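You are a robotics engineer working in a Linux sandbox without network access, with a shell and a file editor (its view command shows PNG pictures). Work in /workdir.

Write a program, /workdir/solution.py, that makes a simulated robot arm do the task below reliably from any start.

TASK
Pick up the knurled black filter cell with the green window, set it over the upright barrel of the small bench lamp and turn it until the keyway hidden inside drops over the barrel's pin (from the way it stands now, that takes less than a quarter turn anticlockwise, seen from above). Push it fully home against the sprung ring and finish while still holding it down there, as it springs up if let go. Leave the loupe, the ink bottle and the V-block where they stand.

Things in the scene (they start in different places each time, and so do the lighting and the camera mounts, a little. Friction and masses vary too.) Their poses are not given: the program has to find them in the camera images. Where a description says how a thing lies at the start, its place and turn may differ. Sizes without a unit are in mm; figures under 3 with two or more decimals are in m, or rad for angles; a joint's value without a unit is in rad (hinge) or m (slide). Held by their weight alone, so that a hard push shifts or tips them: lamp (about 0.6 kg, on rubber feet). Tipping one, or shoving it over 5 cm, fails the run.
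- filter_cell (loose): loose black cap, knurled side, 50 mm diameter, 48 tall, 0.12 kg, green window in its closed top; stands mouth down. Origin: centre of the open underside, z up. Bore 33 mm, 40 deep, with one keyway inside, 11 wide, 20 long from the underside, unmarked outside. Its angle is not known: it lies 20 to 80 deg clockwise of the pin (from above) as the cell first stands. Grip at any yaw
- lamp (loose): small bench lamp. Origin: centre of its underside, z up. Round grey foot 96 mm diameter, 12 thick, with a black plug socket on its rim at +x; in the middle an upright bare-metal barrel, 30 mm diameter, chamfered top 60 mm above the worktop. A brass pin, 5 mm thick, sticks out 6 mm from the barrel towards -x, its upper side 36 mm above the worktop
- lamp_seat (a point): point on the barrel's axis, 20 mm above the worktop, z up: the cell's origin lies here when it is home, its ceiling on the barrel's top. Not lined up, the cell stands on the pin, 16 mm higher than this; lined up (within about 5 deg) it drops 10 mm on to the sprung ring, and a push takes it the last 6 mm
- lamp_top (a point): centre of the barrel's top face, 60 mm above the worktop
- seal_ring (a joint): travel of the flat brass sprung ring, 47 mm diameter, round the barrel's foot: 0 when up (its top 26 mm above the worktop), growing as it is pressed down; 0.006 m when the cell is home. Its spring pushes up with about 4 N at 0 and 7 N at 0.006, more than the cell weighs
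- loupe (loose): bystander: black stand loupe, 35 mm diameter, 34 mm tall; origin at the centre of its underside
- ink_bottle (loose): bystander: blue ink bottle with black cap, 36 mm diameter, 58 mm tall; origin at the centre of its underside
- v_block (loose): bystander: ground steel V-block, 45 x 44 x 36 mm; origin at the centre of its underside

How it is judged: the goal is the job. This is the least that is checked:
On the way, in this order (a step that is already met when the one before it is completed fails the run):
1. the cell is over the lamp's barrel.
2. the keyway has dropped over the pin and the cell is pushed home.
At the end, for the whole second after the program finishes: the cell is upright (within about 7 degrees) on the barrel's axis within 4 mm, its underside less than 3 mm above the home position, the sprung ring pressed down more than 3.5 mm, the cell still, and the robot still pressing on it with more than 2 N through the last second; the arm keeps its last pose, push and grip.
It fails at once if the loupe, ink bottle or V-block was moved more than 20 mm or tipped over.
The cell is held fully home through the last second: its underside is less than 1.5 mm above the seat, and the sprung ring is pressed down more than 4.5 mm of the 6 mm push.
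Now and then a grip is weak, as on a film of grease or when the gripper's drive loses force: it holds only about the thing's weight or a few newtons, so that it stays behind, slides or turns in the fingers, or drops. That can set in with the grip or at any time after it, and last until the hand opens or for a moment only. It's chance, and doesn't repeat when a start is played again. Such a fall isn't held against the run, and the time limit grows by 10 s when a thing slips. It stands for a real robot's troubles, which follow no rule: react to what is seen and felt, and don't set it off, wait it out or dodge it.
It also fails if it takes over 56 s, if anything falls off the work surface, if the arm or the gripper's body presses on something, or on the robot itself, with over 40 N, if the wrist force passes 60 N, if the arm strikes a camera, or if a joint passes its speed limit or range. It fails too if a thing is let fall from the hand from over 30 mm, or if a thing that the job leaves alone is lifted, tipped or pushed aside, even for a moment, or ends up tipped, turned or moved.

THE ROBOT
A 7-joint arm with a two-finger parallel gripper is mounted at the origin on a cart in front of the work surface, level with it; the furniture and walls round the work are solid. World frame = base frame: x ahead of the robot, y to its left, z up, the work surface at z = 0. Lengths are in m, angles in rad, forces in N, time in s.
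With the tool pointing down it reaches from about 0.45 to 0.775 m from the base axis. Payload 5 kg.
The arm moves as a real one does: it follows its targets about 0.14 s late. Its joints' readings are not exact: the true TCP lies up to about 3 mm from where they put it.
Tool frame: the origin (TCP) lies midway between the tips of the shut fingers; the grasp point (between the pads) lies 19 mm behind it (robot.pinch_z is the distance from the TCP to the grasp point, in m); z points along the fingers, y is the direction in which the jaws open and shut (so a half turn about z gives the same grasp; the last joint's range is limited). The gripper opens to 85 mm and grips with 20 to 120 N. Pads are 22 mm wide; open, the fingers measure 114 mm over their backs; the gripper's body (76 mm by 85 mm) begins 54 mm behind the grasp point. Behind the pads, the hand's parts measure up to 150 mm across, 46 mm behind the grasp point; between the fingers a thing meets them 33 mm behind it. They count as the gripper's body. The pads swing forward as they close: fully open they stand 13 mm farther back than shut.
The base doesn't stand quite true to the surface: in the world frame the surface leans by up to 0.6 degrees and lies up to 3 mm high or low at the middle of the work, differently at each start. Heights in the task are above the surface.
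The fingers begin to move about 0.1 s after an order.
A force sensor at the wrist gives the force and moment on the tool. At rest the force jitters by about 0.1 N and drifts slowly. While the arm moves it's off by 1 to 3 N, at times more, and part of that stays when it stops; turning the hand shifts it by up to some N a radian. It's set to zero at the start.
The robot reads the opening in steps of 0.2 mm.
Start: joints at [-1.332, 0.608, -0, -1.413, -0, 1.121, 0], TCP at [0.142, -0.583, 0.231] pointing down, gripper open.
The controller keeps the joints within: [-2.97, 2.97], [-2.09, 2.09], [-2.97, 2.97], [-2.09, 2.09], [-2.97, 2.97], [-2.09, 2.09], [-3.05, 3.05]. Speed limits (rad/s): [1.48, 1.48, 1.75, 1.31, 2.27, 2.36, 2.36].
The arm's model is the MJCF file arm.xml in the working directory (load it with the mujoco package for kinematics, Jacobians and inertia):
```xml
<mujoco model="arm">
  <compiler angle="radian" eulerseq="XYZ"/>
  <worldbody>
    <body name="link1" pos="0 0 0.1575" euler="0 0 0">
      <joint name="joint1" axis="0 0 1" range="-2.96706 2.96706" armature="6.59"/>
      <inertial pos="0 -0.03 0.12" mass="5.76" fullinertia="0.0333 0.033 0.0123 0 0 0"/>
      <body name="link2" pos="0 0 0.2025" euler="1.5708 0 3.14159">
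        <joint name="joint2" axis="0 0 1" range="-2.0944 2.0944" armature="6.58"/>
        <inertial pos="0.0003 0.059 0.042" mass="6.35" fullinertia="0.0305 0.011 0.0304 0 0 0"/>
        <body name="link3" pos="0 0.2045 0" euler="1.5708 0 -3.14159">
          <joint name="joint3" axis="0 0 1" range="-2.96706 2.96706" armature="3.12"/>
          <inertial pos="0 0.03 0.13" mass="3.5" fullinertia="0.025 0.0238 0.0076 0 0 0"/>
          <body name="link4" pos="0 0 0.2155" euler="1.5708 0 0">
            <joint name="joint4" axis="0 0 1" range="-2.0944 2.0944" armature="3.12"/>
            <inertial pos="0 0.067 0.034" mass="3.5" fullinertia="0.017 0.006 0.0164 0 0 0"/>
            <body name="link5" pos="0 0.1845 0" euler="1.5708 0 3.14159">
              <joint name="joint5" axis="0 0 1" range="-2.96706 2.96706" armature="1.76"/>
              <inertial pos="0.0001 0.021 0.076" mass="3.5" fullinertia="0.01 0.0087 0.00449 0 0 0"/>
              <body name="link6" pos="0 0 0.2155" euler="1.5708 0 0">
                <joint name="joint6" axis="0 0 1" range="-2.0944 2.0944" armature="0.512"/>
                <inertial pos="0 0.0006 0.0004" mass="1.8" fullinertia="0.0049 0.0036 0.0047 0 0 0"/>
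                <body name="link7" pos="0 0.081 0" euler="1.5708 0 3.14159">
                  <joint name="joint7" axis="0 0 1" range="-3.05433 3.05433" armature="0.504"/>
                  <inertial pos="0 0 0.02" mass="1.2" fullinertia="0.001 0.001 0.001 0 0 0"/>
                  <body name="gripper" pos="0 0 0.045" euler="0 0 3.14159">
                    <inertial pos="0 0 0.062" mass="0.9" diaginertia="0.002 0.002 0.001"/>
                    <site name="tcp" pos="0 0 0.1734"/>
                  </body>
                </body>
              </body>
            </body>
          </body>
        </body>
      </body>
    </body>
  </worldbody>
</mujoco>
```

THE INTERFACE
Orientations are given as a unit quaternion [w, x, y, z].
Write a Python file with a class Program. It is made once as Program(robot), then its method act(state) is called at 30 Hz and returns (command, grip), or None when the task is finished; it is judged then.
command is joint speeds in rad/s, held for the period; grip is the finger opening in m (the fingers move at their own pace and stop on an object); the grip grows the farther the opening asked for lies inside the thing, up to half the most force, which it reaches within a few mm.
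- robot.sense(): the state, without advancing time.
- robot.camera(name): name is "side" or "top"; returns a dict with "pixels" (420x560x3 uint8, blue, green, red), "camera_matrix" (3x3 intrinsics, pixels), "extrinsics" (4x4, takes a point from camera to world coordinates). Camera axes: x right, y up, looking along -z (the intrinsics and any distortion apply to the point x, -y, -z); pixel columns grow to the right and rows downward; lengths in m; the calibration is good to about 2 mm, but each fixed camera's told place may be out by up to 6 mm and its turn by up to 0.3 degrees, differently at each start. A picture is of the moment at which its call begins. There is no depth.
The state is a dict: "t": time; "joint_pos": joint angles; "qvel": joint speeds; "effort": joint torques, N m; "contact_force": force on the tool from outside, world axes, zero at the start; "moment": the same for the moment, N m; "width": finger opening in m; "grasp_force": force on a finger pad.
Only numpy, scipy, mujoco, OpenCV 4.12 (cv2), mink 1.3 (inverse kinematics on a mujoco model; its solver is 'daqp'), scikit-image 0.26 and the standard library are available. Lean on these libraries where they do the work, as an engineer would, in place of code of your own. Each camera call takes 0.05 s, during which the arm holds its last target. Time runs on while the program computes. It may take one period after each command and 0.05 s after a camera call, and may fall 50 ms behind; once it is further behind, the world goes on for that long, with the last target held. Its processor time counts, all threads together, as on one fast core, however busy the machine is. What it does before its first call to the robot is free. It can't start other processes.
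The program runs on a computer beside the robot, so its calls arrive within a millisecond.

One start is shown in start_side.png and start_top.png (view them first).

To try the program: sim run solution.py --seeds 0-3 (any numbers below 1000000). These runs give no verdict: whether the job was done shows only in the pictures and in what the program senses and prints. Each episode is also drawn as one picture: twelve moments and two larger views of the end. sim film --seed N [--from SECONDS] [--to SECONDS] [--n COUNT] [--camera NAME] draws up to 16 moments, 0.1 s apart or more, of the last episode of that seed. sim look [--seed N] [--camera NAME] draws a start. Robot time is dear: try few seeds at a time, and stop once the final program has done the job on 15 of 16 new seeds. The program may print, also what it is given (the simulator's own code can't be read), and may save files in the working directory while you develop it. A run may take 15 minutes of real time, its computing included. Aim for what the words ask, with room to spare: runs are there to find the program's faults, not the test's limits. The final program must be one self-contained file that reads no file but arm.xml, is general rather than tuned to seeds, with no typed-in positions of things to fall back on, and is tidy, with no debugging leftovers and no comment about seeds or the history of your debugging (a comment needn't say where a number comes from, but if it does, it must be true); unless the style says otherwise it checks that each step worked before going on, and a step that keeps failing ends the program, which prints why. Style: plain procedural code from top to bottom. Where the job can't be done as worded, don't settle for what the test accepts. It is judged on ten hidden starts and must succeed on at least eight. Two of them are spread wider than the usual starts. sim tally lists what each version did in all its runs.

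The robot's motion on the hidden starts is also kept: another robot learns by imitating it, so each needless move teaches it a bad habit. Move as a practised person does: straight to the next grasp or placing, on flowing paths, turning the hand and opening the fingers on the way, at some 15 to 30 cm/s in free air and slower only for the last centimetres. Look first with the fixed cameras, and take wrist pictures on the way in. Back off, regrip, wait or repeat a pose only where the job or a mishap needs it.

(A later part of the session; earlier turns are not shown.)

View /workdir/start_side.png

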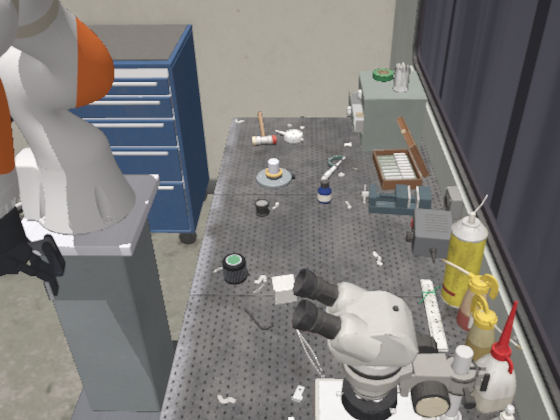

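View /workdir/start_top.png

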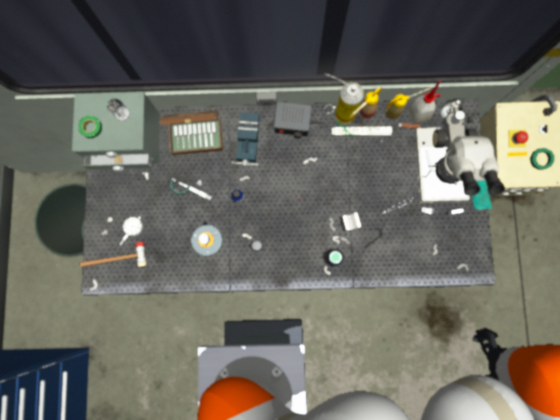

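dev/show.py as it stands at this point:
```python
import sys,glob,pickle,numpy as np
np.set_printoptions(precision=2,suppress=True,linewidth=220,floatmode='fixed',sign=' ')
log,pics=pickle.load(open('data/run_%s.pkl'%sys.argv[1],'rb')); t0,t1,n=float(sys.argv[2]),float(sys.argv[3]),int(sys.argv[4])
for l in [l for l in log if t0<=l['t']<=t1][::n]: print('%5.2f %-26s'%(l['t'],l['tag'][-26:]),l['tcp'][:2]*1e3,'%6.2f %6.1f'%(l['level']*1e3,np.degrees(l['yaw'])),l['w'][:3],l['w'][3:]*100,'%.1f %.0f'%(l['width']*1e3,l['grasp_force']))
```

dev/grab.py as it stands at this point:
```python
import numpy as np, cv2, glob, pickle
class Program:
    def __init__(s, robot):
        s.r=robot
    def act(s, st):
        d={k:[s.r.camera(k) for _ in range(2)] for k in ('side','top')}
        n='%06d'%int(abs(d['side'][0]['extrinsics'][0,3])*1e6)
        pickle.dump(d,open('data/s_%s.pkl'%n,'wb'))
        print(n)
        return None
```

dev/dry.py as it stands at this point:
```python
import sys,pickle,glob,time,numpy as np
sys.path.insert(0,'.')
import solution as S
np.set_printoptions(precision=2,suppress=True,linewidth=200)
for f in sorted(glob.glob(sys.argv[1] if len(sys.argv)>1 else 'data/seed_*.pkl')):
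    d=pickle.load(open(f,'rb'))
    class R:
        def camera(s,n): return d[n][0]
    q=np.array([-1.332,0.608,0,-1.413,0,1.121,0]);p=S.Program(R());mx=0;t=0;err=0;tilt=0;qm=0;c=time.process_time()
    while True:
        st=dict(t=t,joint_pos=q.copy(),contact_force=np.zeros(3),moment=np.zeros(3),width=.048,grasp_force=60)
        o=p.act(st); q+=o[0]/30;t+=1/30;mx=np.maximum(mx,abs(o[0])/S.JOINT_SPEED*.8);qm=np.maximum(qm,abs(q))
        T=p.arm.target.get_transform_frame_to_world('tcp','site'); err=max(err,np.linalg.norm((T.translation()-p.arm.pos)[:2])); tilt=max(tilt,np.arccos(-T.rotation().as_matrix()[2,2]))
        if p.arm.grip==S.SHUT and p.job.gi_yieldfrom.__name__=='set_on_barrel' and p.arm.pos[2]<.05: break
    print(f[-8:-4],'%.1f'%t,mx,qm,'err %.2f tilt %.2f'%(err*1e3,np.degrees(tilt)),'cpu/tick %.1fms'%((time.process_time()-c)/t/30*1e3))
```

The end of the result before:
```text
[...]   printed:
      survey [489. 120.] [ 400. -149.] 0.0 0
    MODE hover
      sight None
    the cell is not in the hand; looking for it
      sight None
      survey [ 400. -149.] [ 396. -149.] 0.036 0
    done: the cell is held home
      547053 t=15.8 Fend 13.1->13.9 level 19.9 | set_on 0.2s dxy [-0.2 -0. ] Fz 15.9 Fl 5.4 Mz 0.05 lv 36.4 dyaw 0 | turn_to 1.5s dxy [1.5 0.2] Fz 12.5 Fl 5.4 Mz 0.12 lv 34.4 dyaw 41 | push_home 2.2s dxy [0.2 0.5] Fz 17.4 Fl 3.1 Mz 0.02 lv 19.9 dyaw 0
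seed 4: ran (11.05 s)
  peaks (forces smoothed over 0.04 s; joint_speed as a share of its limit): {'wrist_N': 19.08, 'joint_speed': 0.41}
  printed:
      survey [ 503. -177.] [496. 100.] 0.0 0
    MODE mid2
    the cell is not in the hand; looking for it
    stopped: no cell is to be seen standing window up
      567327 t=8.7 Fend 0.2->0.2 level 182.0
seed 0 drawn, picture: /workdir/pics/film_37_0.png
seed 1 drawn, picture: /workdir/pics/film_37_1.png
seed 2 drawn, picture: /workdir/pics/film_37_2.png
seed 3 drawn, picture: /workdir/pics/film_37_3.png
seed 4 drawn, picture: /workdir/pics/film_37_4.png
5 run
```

```bash
cd /workdir; python dev/show.py 555872 5.5 13 5; cat > dev/pp.py <<'E'
import sys,pickle,numpy as np,cv2
rows=[]
for n in sys.argv[1:]:
    log,pics=pickle.load(open('data/run_%s.pkl'%n,'rb'))
    top=[p for p in pics if p[1]=='top'][-1][2]['pixels'];side=[p for p in pics if p[1]=='side'][-1][2]['pixels']
    rows.append(np.hstack([cv2.resize(top[140:320,140:400],None,fx=3,fy=3,interpolation=2),cv2.resize(side[130:310,160:420],None,fx=3,fy=3,interpolation=2)]))
cv2.imwrite('pics/pp.png',np.vstack(rows))
E
python dev/pp.py 580327 567327 547053
```

View /workdir/pics/pp.png

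```text
 5.52 fetch/carry/carry/pause    [ 474.39  120.55]  78.42   15.0 [-0.48 -0.14 -0.78] [-0.09  1.07 -0.10] 48.1 62
 5.73 fetch/carry/carry/travel   [ 474.35  120.97]  77.99   15.0 [ 0.20 -0.19  0.06] [-0.41  0.06  0.82] 48.1 62
 5.90 fetch/carry/carry/travel   [ 474.44  121.01]  75.51   15.0 [ 0.24 -1.01  1.09] [ 0.35 -0.36 -0.21] 48.1 62
 6.07 set_on_barrel/sink         [ 474.32  120.98]  69.06   15.0 [-0.02  0.47 -0.22] [ 0.96 -1.19 -0.49] 48.1 62
 6.23 set_on_barrel/sink         [ 474.36  120.99]  65.34   15.0 [-0.35 -0.37 -0.20] [ 0.43 -0.91  0.06] 48.1 62
 6.40 set_on_barrel/sink         [ 474.33  120.99]  63.25   15.0 [ 0.05 -0.00 -0.36] [ 1.46 -0.44  0.43] 48.1 62
 6.57 set_on_barrel/sink         [ 474.35  120.99]  62.25   15.0 [-0.23 -0.39 -0.22] [ 0.12 -0.91  0.78] 48.1 62
 6.73 set_on_barrel/sink         [ 474.39  121.06]  61.21   15.0 [-2.37  1.21 13.89] [ 8.80 67.21 -3.57] 48.1 63
 6.90 set_on_barrel/sink         [ 474.23  121.03]  61.42   15.0 [ 0.51 -0.10  3.00] [ -5.51 -14.42   2.60] 48.1 62
 7.07 set_on_barrel/sink         [ 474.29  121.09]  61.17   15.0 [-1.69  0.69 14.31] [-6.14 50.30 -2.81] 48.1 63
 7.23 set_on_barrel/pause        [ 474.20  121.05]  61.32   15.0 [ 0.49  0.72  7.62] [ 2.19 -4.61  1.01] 48.1 63
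 7.40 set_on_barrel/pause        [ 474.23  121.07]  61.26   15.0 [-0.08  0.70 10.18] [-0.29 10.58 -0.26] 48.1 63
 7.57 set_on_barrel/pause        [ 474.19  121.05]  61.43   15.0 [ 1.42  0.09  1.59] [ -9.52 -18.75   1.17] 48.1 62
 7.73 set_on_barrel/pause        [ 474.01  120.98]  63.65   15.0 [ 0.07  0.37  0.08] [-0.03 -1.23  1.12] 48.1 62
 7.90 set_on_barrel/travel       [ 473.98  120.94]  63.98   15.0 [ 0.25  0.40 -0.22] [ 1.47 -0.89  0.34] 48.1 62
 8.07 set_on_barrel/sink         [ 472.80  119.27]  63.96   15.0 [-0.19  0.28  0.17] [-0.58 -0.15 -0.10] 48.1 62
 8.23 set_on_barrel/sink         [ 472.32  118.56]  62.58   15.0 [ 0.10  0.11  0.15] [-0.08 -1.24  0.03] 48.1 62
 8.40 set_on_barrel/sink         [ 472.28  118.51]  61.33   15.0 [-0.14 -0.05  2.19] [ 1.24  3.33  0.52] 48.1 62
 8.57 set_on_barrel/sink         [ 472.26  118.56]  61.02   15.0 [-0.54  0.15  5.72] [-4.80 19.66 -1.28] 48.1 63
 8.73 set_on_barrel/pause        [ 472.22  118.53]  61.18   15.0 [-0.03  0.26  3.77] [ 1.42  5.66 -0.75] 48.1 62
 8.90 set_on_barrel/pause        [ 472.25  118.54]  61.13   15.0 [-0.30  0.28  4.54] [ 1.30  7.22 -0.65] 48.1 62
 9.07 set_on_barrel/pause        [ 472.26  118.54]  61.12   15.0 [-0.19  0.27  4.68] [ 1.75  7.88 -0.59] 48.1 62
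 9.23 set_on_barrel/pause        [ 472.16  118.50]  63.06   15.0 [-0.04  0.04  0.11] [ 0.05 -0.13 -0.33] 48.1 62
 9.40 set_on_barrel/travel       [ 472.17  118.50]  63.92   15.0 [ 0.08 -0.06  0.15] [-0.21 -0.15  0.19] 48.1 62
 9.57 set_on_barrel/sink         [ 472.05  117.48]  64.00   15.0 [ 0.33 -0.13  0.04] [ 1.45 -1.11 -0.17] 48.1 62
 9.73 set_on_barrel/sink         [ 471.88  115.73]  63.17   15.0 [ 0.05 -0.26 -0.21] [-2.15 -0.82  0.70] 48.1 62
 9.90 set_on_barrel/sink         [ 471.84  115.53]  61.80   15.0 [-0.23  0.10 -0.22] [ 0.49 -0.59 -0.19] 48.1 62
10.07 set_on_barrel/sink         [ 471.84  115.51]  60.62   15.0 [ 0.05  0.08 -0.22] [-0.90 -0.73  0.42] 48.1 62
10.23 set_on_barrel/sink         [ 471.83  115.51]  59.45   15.0 [-0.32  0.20  0.03] [ 0.19 -0.04  0.30] 48.1 62
10.40 set_on_barrel/sink         [ 471.78  115.41]  58.31   15.0 [-1.54 -2.05  4.55] [-56.42  36.07   1.11] 48.1 62
10.57 set_on_barrel/sink         [ 471.58  115.04]  58.17   15.0 [-0.58 -1.55  1.85] [-33.80  13.79   0.46] 48.1 62
10.73 set_on_barrel/sink         [ 471.43  114.81]  57.32   15.0 [-0.86 -2.44 -0.19] [-53.47  25.73   0.11] 48.1 62
10.90 set_on_barrel/sink         [ 471.29  114.60]  56.33   15.0 [-0.50 -1.41  0.41] [-30.15  19.25   0.48] 48.1 62
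11.07 set_on_barrel/sink         [ 471.24  114.54]  55.06   15.0 [-0.33 -0.88  0.07] [-20.64  14.67  -0.87] 48.1 62
11.23 set_on_barrel/sink         [ 471.22  114.49]  53.35   15.0 [-0.62 -0.23  0.11] [-14.72  11.17   0.15] 48.1 62
11.40 set_on_barrel/sink         [ 471.20  114.47]  50.80   15.0 [-0.37 -0.76 -0.07] [-11.06   7.74   0.89] 48.1 62
11.57 set_on_barrel/sink         [ 471.21  114.46]  47.04   15.0 [-0.52 -0.16  0.12] [-6.04  4.77 -0.01] 48.1 62
11.73 set_on_barrel/sink         [ 471.18  114.46]  43.18   15.0 [ 0.60 -0.59 -0.05] [-3.00  2.54  1.19] 48.1 62
11.90 set_on_barrel/sink         [ 471.20  114.47]  41.37   15.0 [ 0.29 -0.38 -0.17] [-2.91  1.86  0.36] 48.1 62
12.07 set_on_barrel/sink         [ 471.21  114.47]  40.19   15.0 [ 0.23 -0.31 -0.15] [-3.75  0.86 -0.86] 48.1 62
12.23 set_on_barrel/sink         [ 471.21  114.47]  39.36   15.0 [ 0.07 -0.03  0.00] [-2.77  1.46  0.50] 48.1 62
12.40 set_on_barrel/sink         [ 471.21  114.47]  38.49   15.0 [-0.36  0.07 -0.14] [-2.78  2.04 -0.05] 48.1 62
12.57 set_on_barrel/sink         [ 471.21  114.47]  37.58   15.0 [ 0.03  0.46 -0.09] [-1.32  0.91 -0.27] 48.1 62
12.73 set_on_barrel/sink         [ 471.22  114.48]  36.67   15.0 [-0.09 -0.14  0.05] [-1.28  0.58  0.18] 48.1 62
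12.90 set_on_barrel/sink         [ 471.22  114.48]  35.75   15.0 [ 0.11  0.09 -0.11] [-0.65  0.16  0.44] 48.1 62
```

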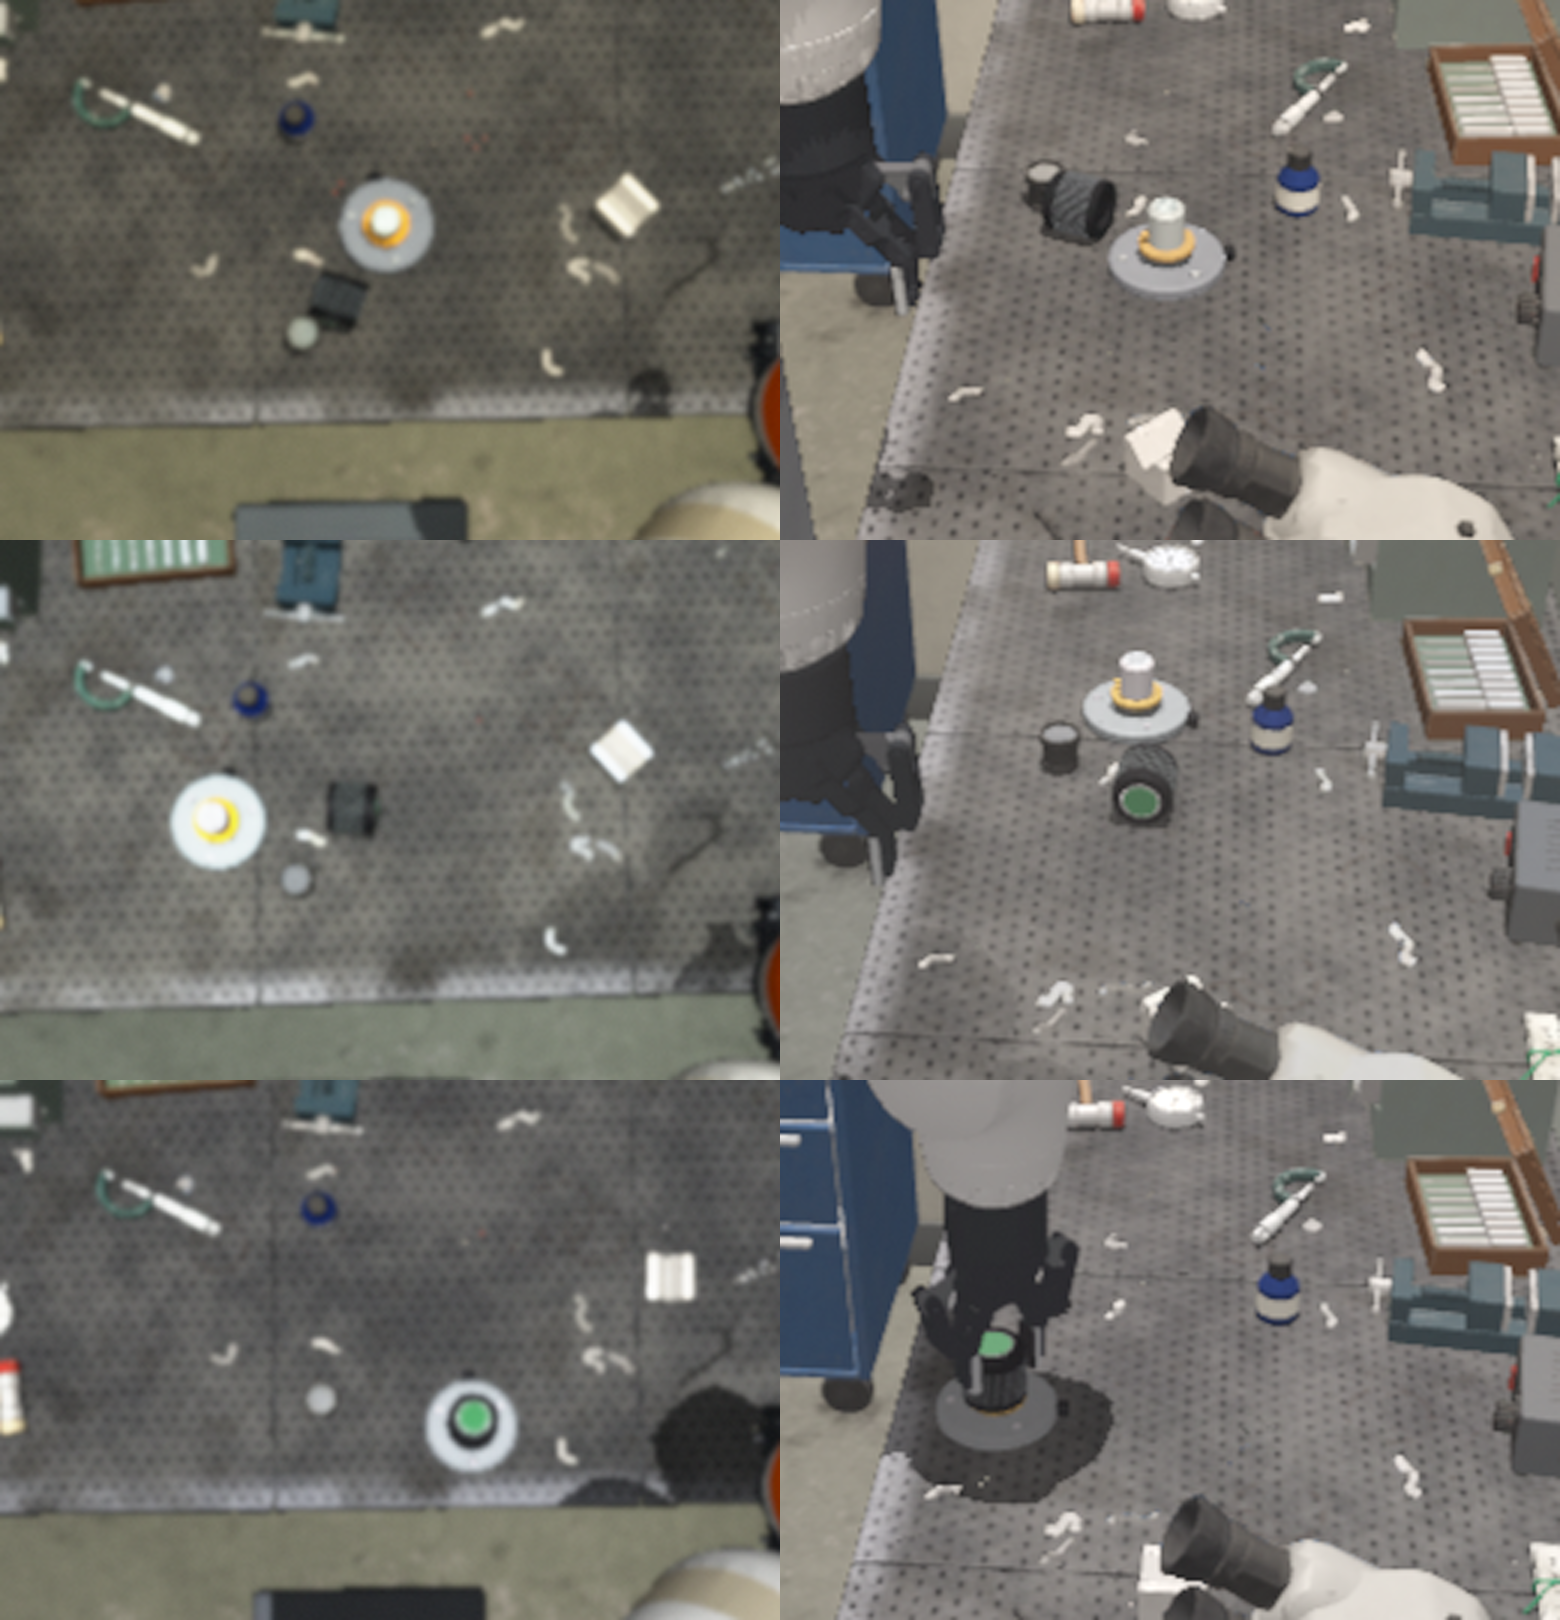

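```bash
cd /workdir; sim run dev/grab.py --seeds 200-229 >/dev/null; python dev/vtest.py 'data/s_*.pkl'; python dev/dry.py 'data/s_*.pkl' 2>&1 | cut -c1-150 | tail -32
```

View /workdir/pics/yaw.png

```text
7112 0.16s [ 560.6 -272.9] [433.2 170.6] r 624 466 [1.8 2.7] yaw 0 1.00 1.00 0.90 0.73
2650 0.18s [ 491.6 -121.3] [415.5 136.6] r 506 437 [-0.4 -1.8] yaw 0 1.00 0.98 1.00 0.85
2702 0.12s [441.3 253.9] [ 465.8 -190.8] r 509 503 [-0.7 -2.3] yaw 0 1.00 1.00 0.77 0.94
5914 0.16s [ 448.5 -166.9] [536.1 220.5] r 479 580 [ 3.9 -3.5] yaw 0 1.00 1.00 0.96 0.81
7220 0.13s [442.   46.9] [ 418.8 -226.8] r 444 476 [ 3.8 -4.2] yaw 0 1.00 0.90 1.00 0.94
9326 0.14s [618.2 -93.5] [424.3 198.4] r 625 468 [3.6 0.5] yaw 0 1.00 1.00 1.00 0.69
0830 0.10s [538.3 274.1] [547.8 -87.3] r 604 555 [3.4 4.2] yaw 0 1.00 1.00 0.79 0.90
1418 0.10s [512.9 -64.5] [387.8 237. ] r 517 454 [0.  0.5] yaw 0 1.00 0.96 0.98 0.56
2267 0.09s [426.6 193.4] [ 433.4 -151.7] r 468 459 [ 0.1 -2.6] yaw 0 1.00 0.98 1.00 0.85
2535 0.10s [ 599.  -234.1] [489.7  23.9] r 643 490 [-0.3 -0.3] yaw 0 1.00 0.90 1.00 --
4293 0.10s [ 437.6 -285.8] [539.8 214.7] r 523 581 [-0.6 -3.1] yaw -50 1.00 0.94 0.98 0.83
5106 0.09s [ 516.3 -290.2] [496.5 251.3] r 592 556 [-5.7  1.5] yaw 30 1.00 0.94 0.98 0.85
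6790 0.10s [601.6 -50.5] [534.9  69.3] r 604 539 [1.1 4.4] yaw 0 1.00 1.00 0.98 0.96
7931 0.09s [ 445.3 -155.9] [510.3 178.8] r 472 541 [-3.2  1.9] yaw 0 1.00 0.98 1.00 0.83
9479 0.10s [589.8  -3.9] [430.7 167.3] r 590 462 [1.3 1.5] yaw 0 1.00 0.98 0.98 --
2300 0.10s [ 413.1 -109.3] [409.2 130.8] r 427 430 [ 2.4 -2.9] yaw 0 1.00 1.00 1.00 0.85
3226 0.11s [515.4  84.5] [ 413.6 -109.2] r 522 428 [-0.5 -2.9] yaw 0 1.00 0.98 1.00 0.88
3691 0.08s [540.1 151.8] [ 561.8 -182.5] r 561 591 [0.6 2.5] yaw 40 1.00 1.00 1.00 0.94
4610 0.10s [621.2 -73.8] [551.4 250.3] r 626 606 [4.1 0.4] yaw 0 1.00 1.00 1.00 0.77
7430 0.10s [424.1 228.1] [ 405.2 -109.9] r 482 420 [ 2.2 -3.2] yaw 0 1.00 1.00 0.94 0.90
7894 0.10s [ 628.9 -223. ] [527.7 192.3] r 667 562 [ 2.7 -0.1] yaw 0 1.00 0.92 1.00 0.90
9234 0.11s [423.8  -3.5] [521.1 227. ] r 424 568 [ 2.9 -1.9] yaw 0 1.00 0.92 0.96 0.98
9367 0.10s [ 380.4 -235.9] [466.7 208.4] r 448 511 [-0.4  2.7] yaw 10 1.00 0.90 1.00 0.83
9881 0.09s [475.5 167.8] [ 391.7 -212. ] r 504 445 [ 0.1 -5.9] yaw 0 1.00 0.88 1.00 0.98
1752 0.10s [472. 114.] [ 512. -249.] r 486 569 [-0.9  5.4] yaw 0 1.00 0.90 0.96 0.98
1759 0.11s [ 428.1 -189.3] [502.1  95.1] r 468 511 [ 0.3 -3.7] yaw 0 1.00 0.98 0.96 0.83
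5619 0.17s [513.  -79.7] [437.5 245.9] r 519 502 [-4.8 -3.8] yaw 0 1.00 0.98 1.00 0.73
6063 0.12s [ 499.4 -222.9] [461.5 135.9] r 547 481 [-1.1  2.3] yaw -5 1.00 1.00 1.00 0.67
9325 0.09s [ 407.3 -199.5] [545.8  55.8] r 454 549 [0.8 1.6] yaw 45 1.00 1.00 1.00 0.81
4419 0.10s [506.3 137.8] [ 521.6 -209.8] r 525 562 [ 0.4 -3.8] yaw 0 1.00 0.83 1.00 0.90
/workdir/dev/dry.py:13: RuntimeWarning: invalid value encountered in arccos
  T=p.arm.target.get_transform_frame_to_world('tcp','site'); err=max(err,np.linalg.norm((T.translation()-p.arm.pos)[:2])); tilt=max(tilt,np.arccos(-T.
7112 10.3 [0.4  0.35 0.   0.49 0.   0.19 0.28] [1.33 0.96 0.   1.93 0.   1.12 1.95] err 0.10 tilt 0.00 cpu/tick 0.8ms
2650 9.9 [0.4  0.38 0.   0.44 0.   0.23 0.31] [1.33 0.78 0.   2.02 0.   1.12 1.89] err 0.12 tilt 0.00 cpu/tick 0.7ms
2702 11.8 [0.41 0.39 0.   0.58 0.   0.23 0.3 ] [1.33 0.79 0.   1.95 0.   1.12 2.09] err 0.13 tilt 0.00 cpu/tick 0.4ms
5914 10.1 [0.4  0.38 0.   0.45 0.   0.25 0.31] [1.33 0.83 0.   1.93 0.   1.12 1.96] err 0.13 tilt 0.00 cpu/tick 0.5ms
7220 10.4 [0.41 0.38 0.   0.54 0.   0.28 0.31] [1.33 0.71 0.   1.99 0.   1.12 1.68] err 0.13 tilt 0.00 cpu/tick 0.6ms
9326 10.5 [0.37 0.36 0.   0.49 0.   0.19 0.29] [1.33 0.96 0.   1.93 0.   1.12 2.01] err 0.11 tilt 0.00 cpu/tick 0.9ms
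0830 11.6 [0.41 0.37 0.   0.54 0.   0.2  0.3 ] [1.33 0.92 0.   1.93 0.   1.12 2.04] err 0.13 tilt 0.00 cpu/tick 0.8ms
1418 10.3 [0.41 0.37 0.   0.45 0.   0.23 0.31] [1.33 0.8  0.   1.97 0.   1.12 2.12] err 0.12 tilt 0.00 cpu/tick 0.5ms
2267 11.2 [0.41 0.4  0.   0.58 0.   0.25 0.3 ] [1.33 0.74 0.   1.95 0.   1.12 2.  ] err 0.13 tilt 0.00 cpu/tick 0.5ms
2535 9.9 [0.34 0.36 0.   0.54 0.   0.18 0.28] [1.33 0.99 0.   1.86 0.   1.12 1.62] err 0.11 tilt 0.00 cpu/tick 0.5ms
4293 10.1 [0.39 0.36 0.   0.36 0.   0.23 0.59] [1.33 0.83 0.   1.87 0.   1.12 2.82] err 0.22 tilt 0.00 cpu/tick 0.5ms
5106 10.5 [0.37 0.34 0.   0.35 0.   0.2  0.23] [1.33 0.9  0.   1.81 0.   1.12 1.52] err 0.10 tilt 0.00 cpu/tick 0.5ms
6790 9.8 [0.38 0.34 0.   0.39 0.   0.19 0.3 ] [1.33 0.92 0.   1.82 0.   1.12 1.7 ] err 0.11 tilt 0.00 cpu/tick 0.6ms
7931 9.9 [0.4  0.39 0.   0.46 0.   0.25 0.32] [1.33 0.77 0.   1.93 0.   1.12 1.91] err 0.13 tilt 0.00 cpu/tick 0.9ms
9479 10.3 [0.4  0.36 0.   0.46 0.   0.2  0.3 ] [1.33 0.9  0.   1.95 0.   1.12 1.94] err 0.12 tilt 0.00 cpu/tick 1.0ms
2300 9.7 [0.43 0.42 0.   0.5  0.   0.28 0.32] [1.33 0.69 0.   2.05 0.   1.12 1.88] err 0.13 tilt 0.00 cpu/tick 1.0ms
3226 10.4 [0.41 0.38 0.   0.51 0.   0.22 0.31] [1.33 0.8  0.   2.05 0.   1.12 1.73] err 0.13 tilt 0.00 cpu/tick 1.0ms
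3691 11.0 [0.41 0.35 0.   0.51 0.   0.21 0.22] [1.33 0.86 0.   1.93 0.   1.12 1.15] err 0.11 tilt 0.00 cpu/tick 0.8ms
4610 10.5 [0.37 0.32 0.   0.4  0.   0.19 0.29] [1.33 0.96 0.   1.78 0.   1.12 2.  ] err 0.11 tilt 0.00 cpu/tick 0.6ms
7430 11.3 [0.43 0.4  0.   0.58 0.   0.25 0.3 ] [1.33 0.75 0.   2.07 0.   1.12 2.06] err 0.13 tilt 0.00 cpu/tick 0.5ms
7894 10.5 [0.34 0.33 0.   0.44 0.   0.17 0.27] [1.33 1.03 0.   1.64 0.   1.12 1.92] err 0.10 tilt 0.00 cpu/tick 0.5ms
9234 10.1 [0.41 0.29 0.   0.54 0.   0.32 0.31] [1.33 0.81 0.   2.05 0.   1.12 1.98] err 0.13 tilt 0.00 cpu/tick 0.5ms
9367 10.0 [0.41 0.37 0.   0.47 0.   0.29 0.27] [1.33 0.73 0.   1.98 0.   1.12 1.82] err 0.11 tilt 0.00 cpu/tick 0.5ms
9881 11.3 [0.41 0.38 0.   0.55 0.   0.23 0.31] [1.33 0.78 0.   1.99 0.   1.12 1.91] err 0.13 tilt 0.00 cpu/tick 0.5ms
1752 11.0 [0.41 0.38 0.   0.54 0.   0.25 0.31] [1.33 0.81 0.   1.93 0.   1.12 1.81] err 0.13 tilt 0.00 cpu/tick 0.5ms
1759 9.6 [0.41 0.39 0.   0.45 0.   0.26 0.31] [1.33 0.74 0.   1.94 0.   1.12 1.76] err 0.13 tilt 0.00 cpu/tick 0.6ms
5619 10.2 [0.4  0.36 0.   0.44 0.   0.23 0.31] [1.33 0.8  0.   1.92 0.   1.12 2.08] err 0.12 tilt 0.00 cpu/tick 0.6ms
6063 9.9 [0.4  0.36 0.   0.36 0.   0.22 0.32] [1.33 0.84 0.   1.9  0.   1.12 1.94] err 0.12 tilt 0.00 cpu/tick 0.6ms
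9325 9.5 [0.41 0.39 0.   0.47 0.   0.26 0.25] [1.33 0.78 0.   1.96 0.   1.12 0.89] err 0.10 tilt 0.00 cpu/tick 0.6ms
4419 11.0 [0.41 0.36 0.   0.52 0.   0.23 0.31] [1.33 0.81 0.   1.93 0.   1.12 1.84] err 0.13 tilt 0.00 cpu/tick 0.5ms
```

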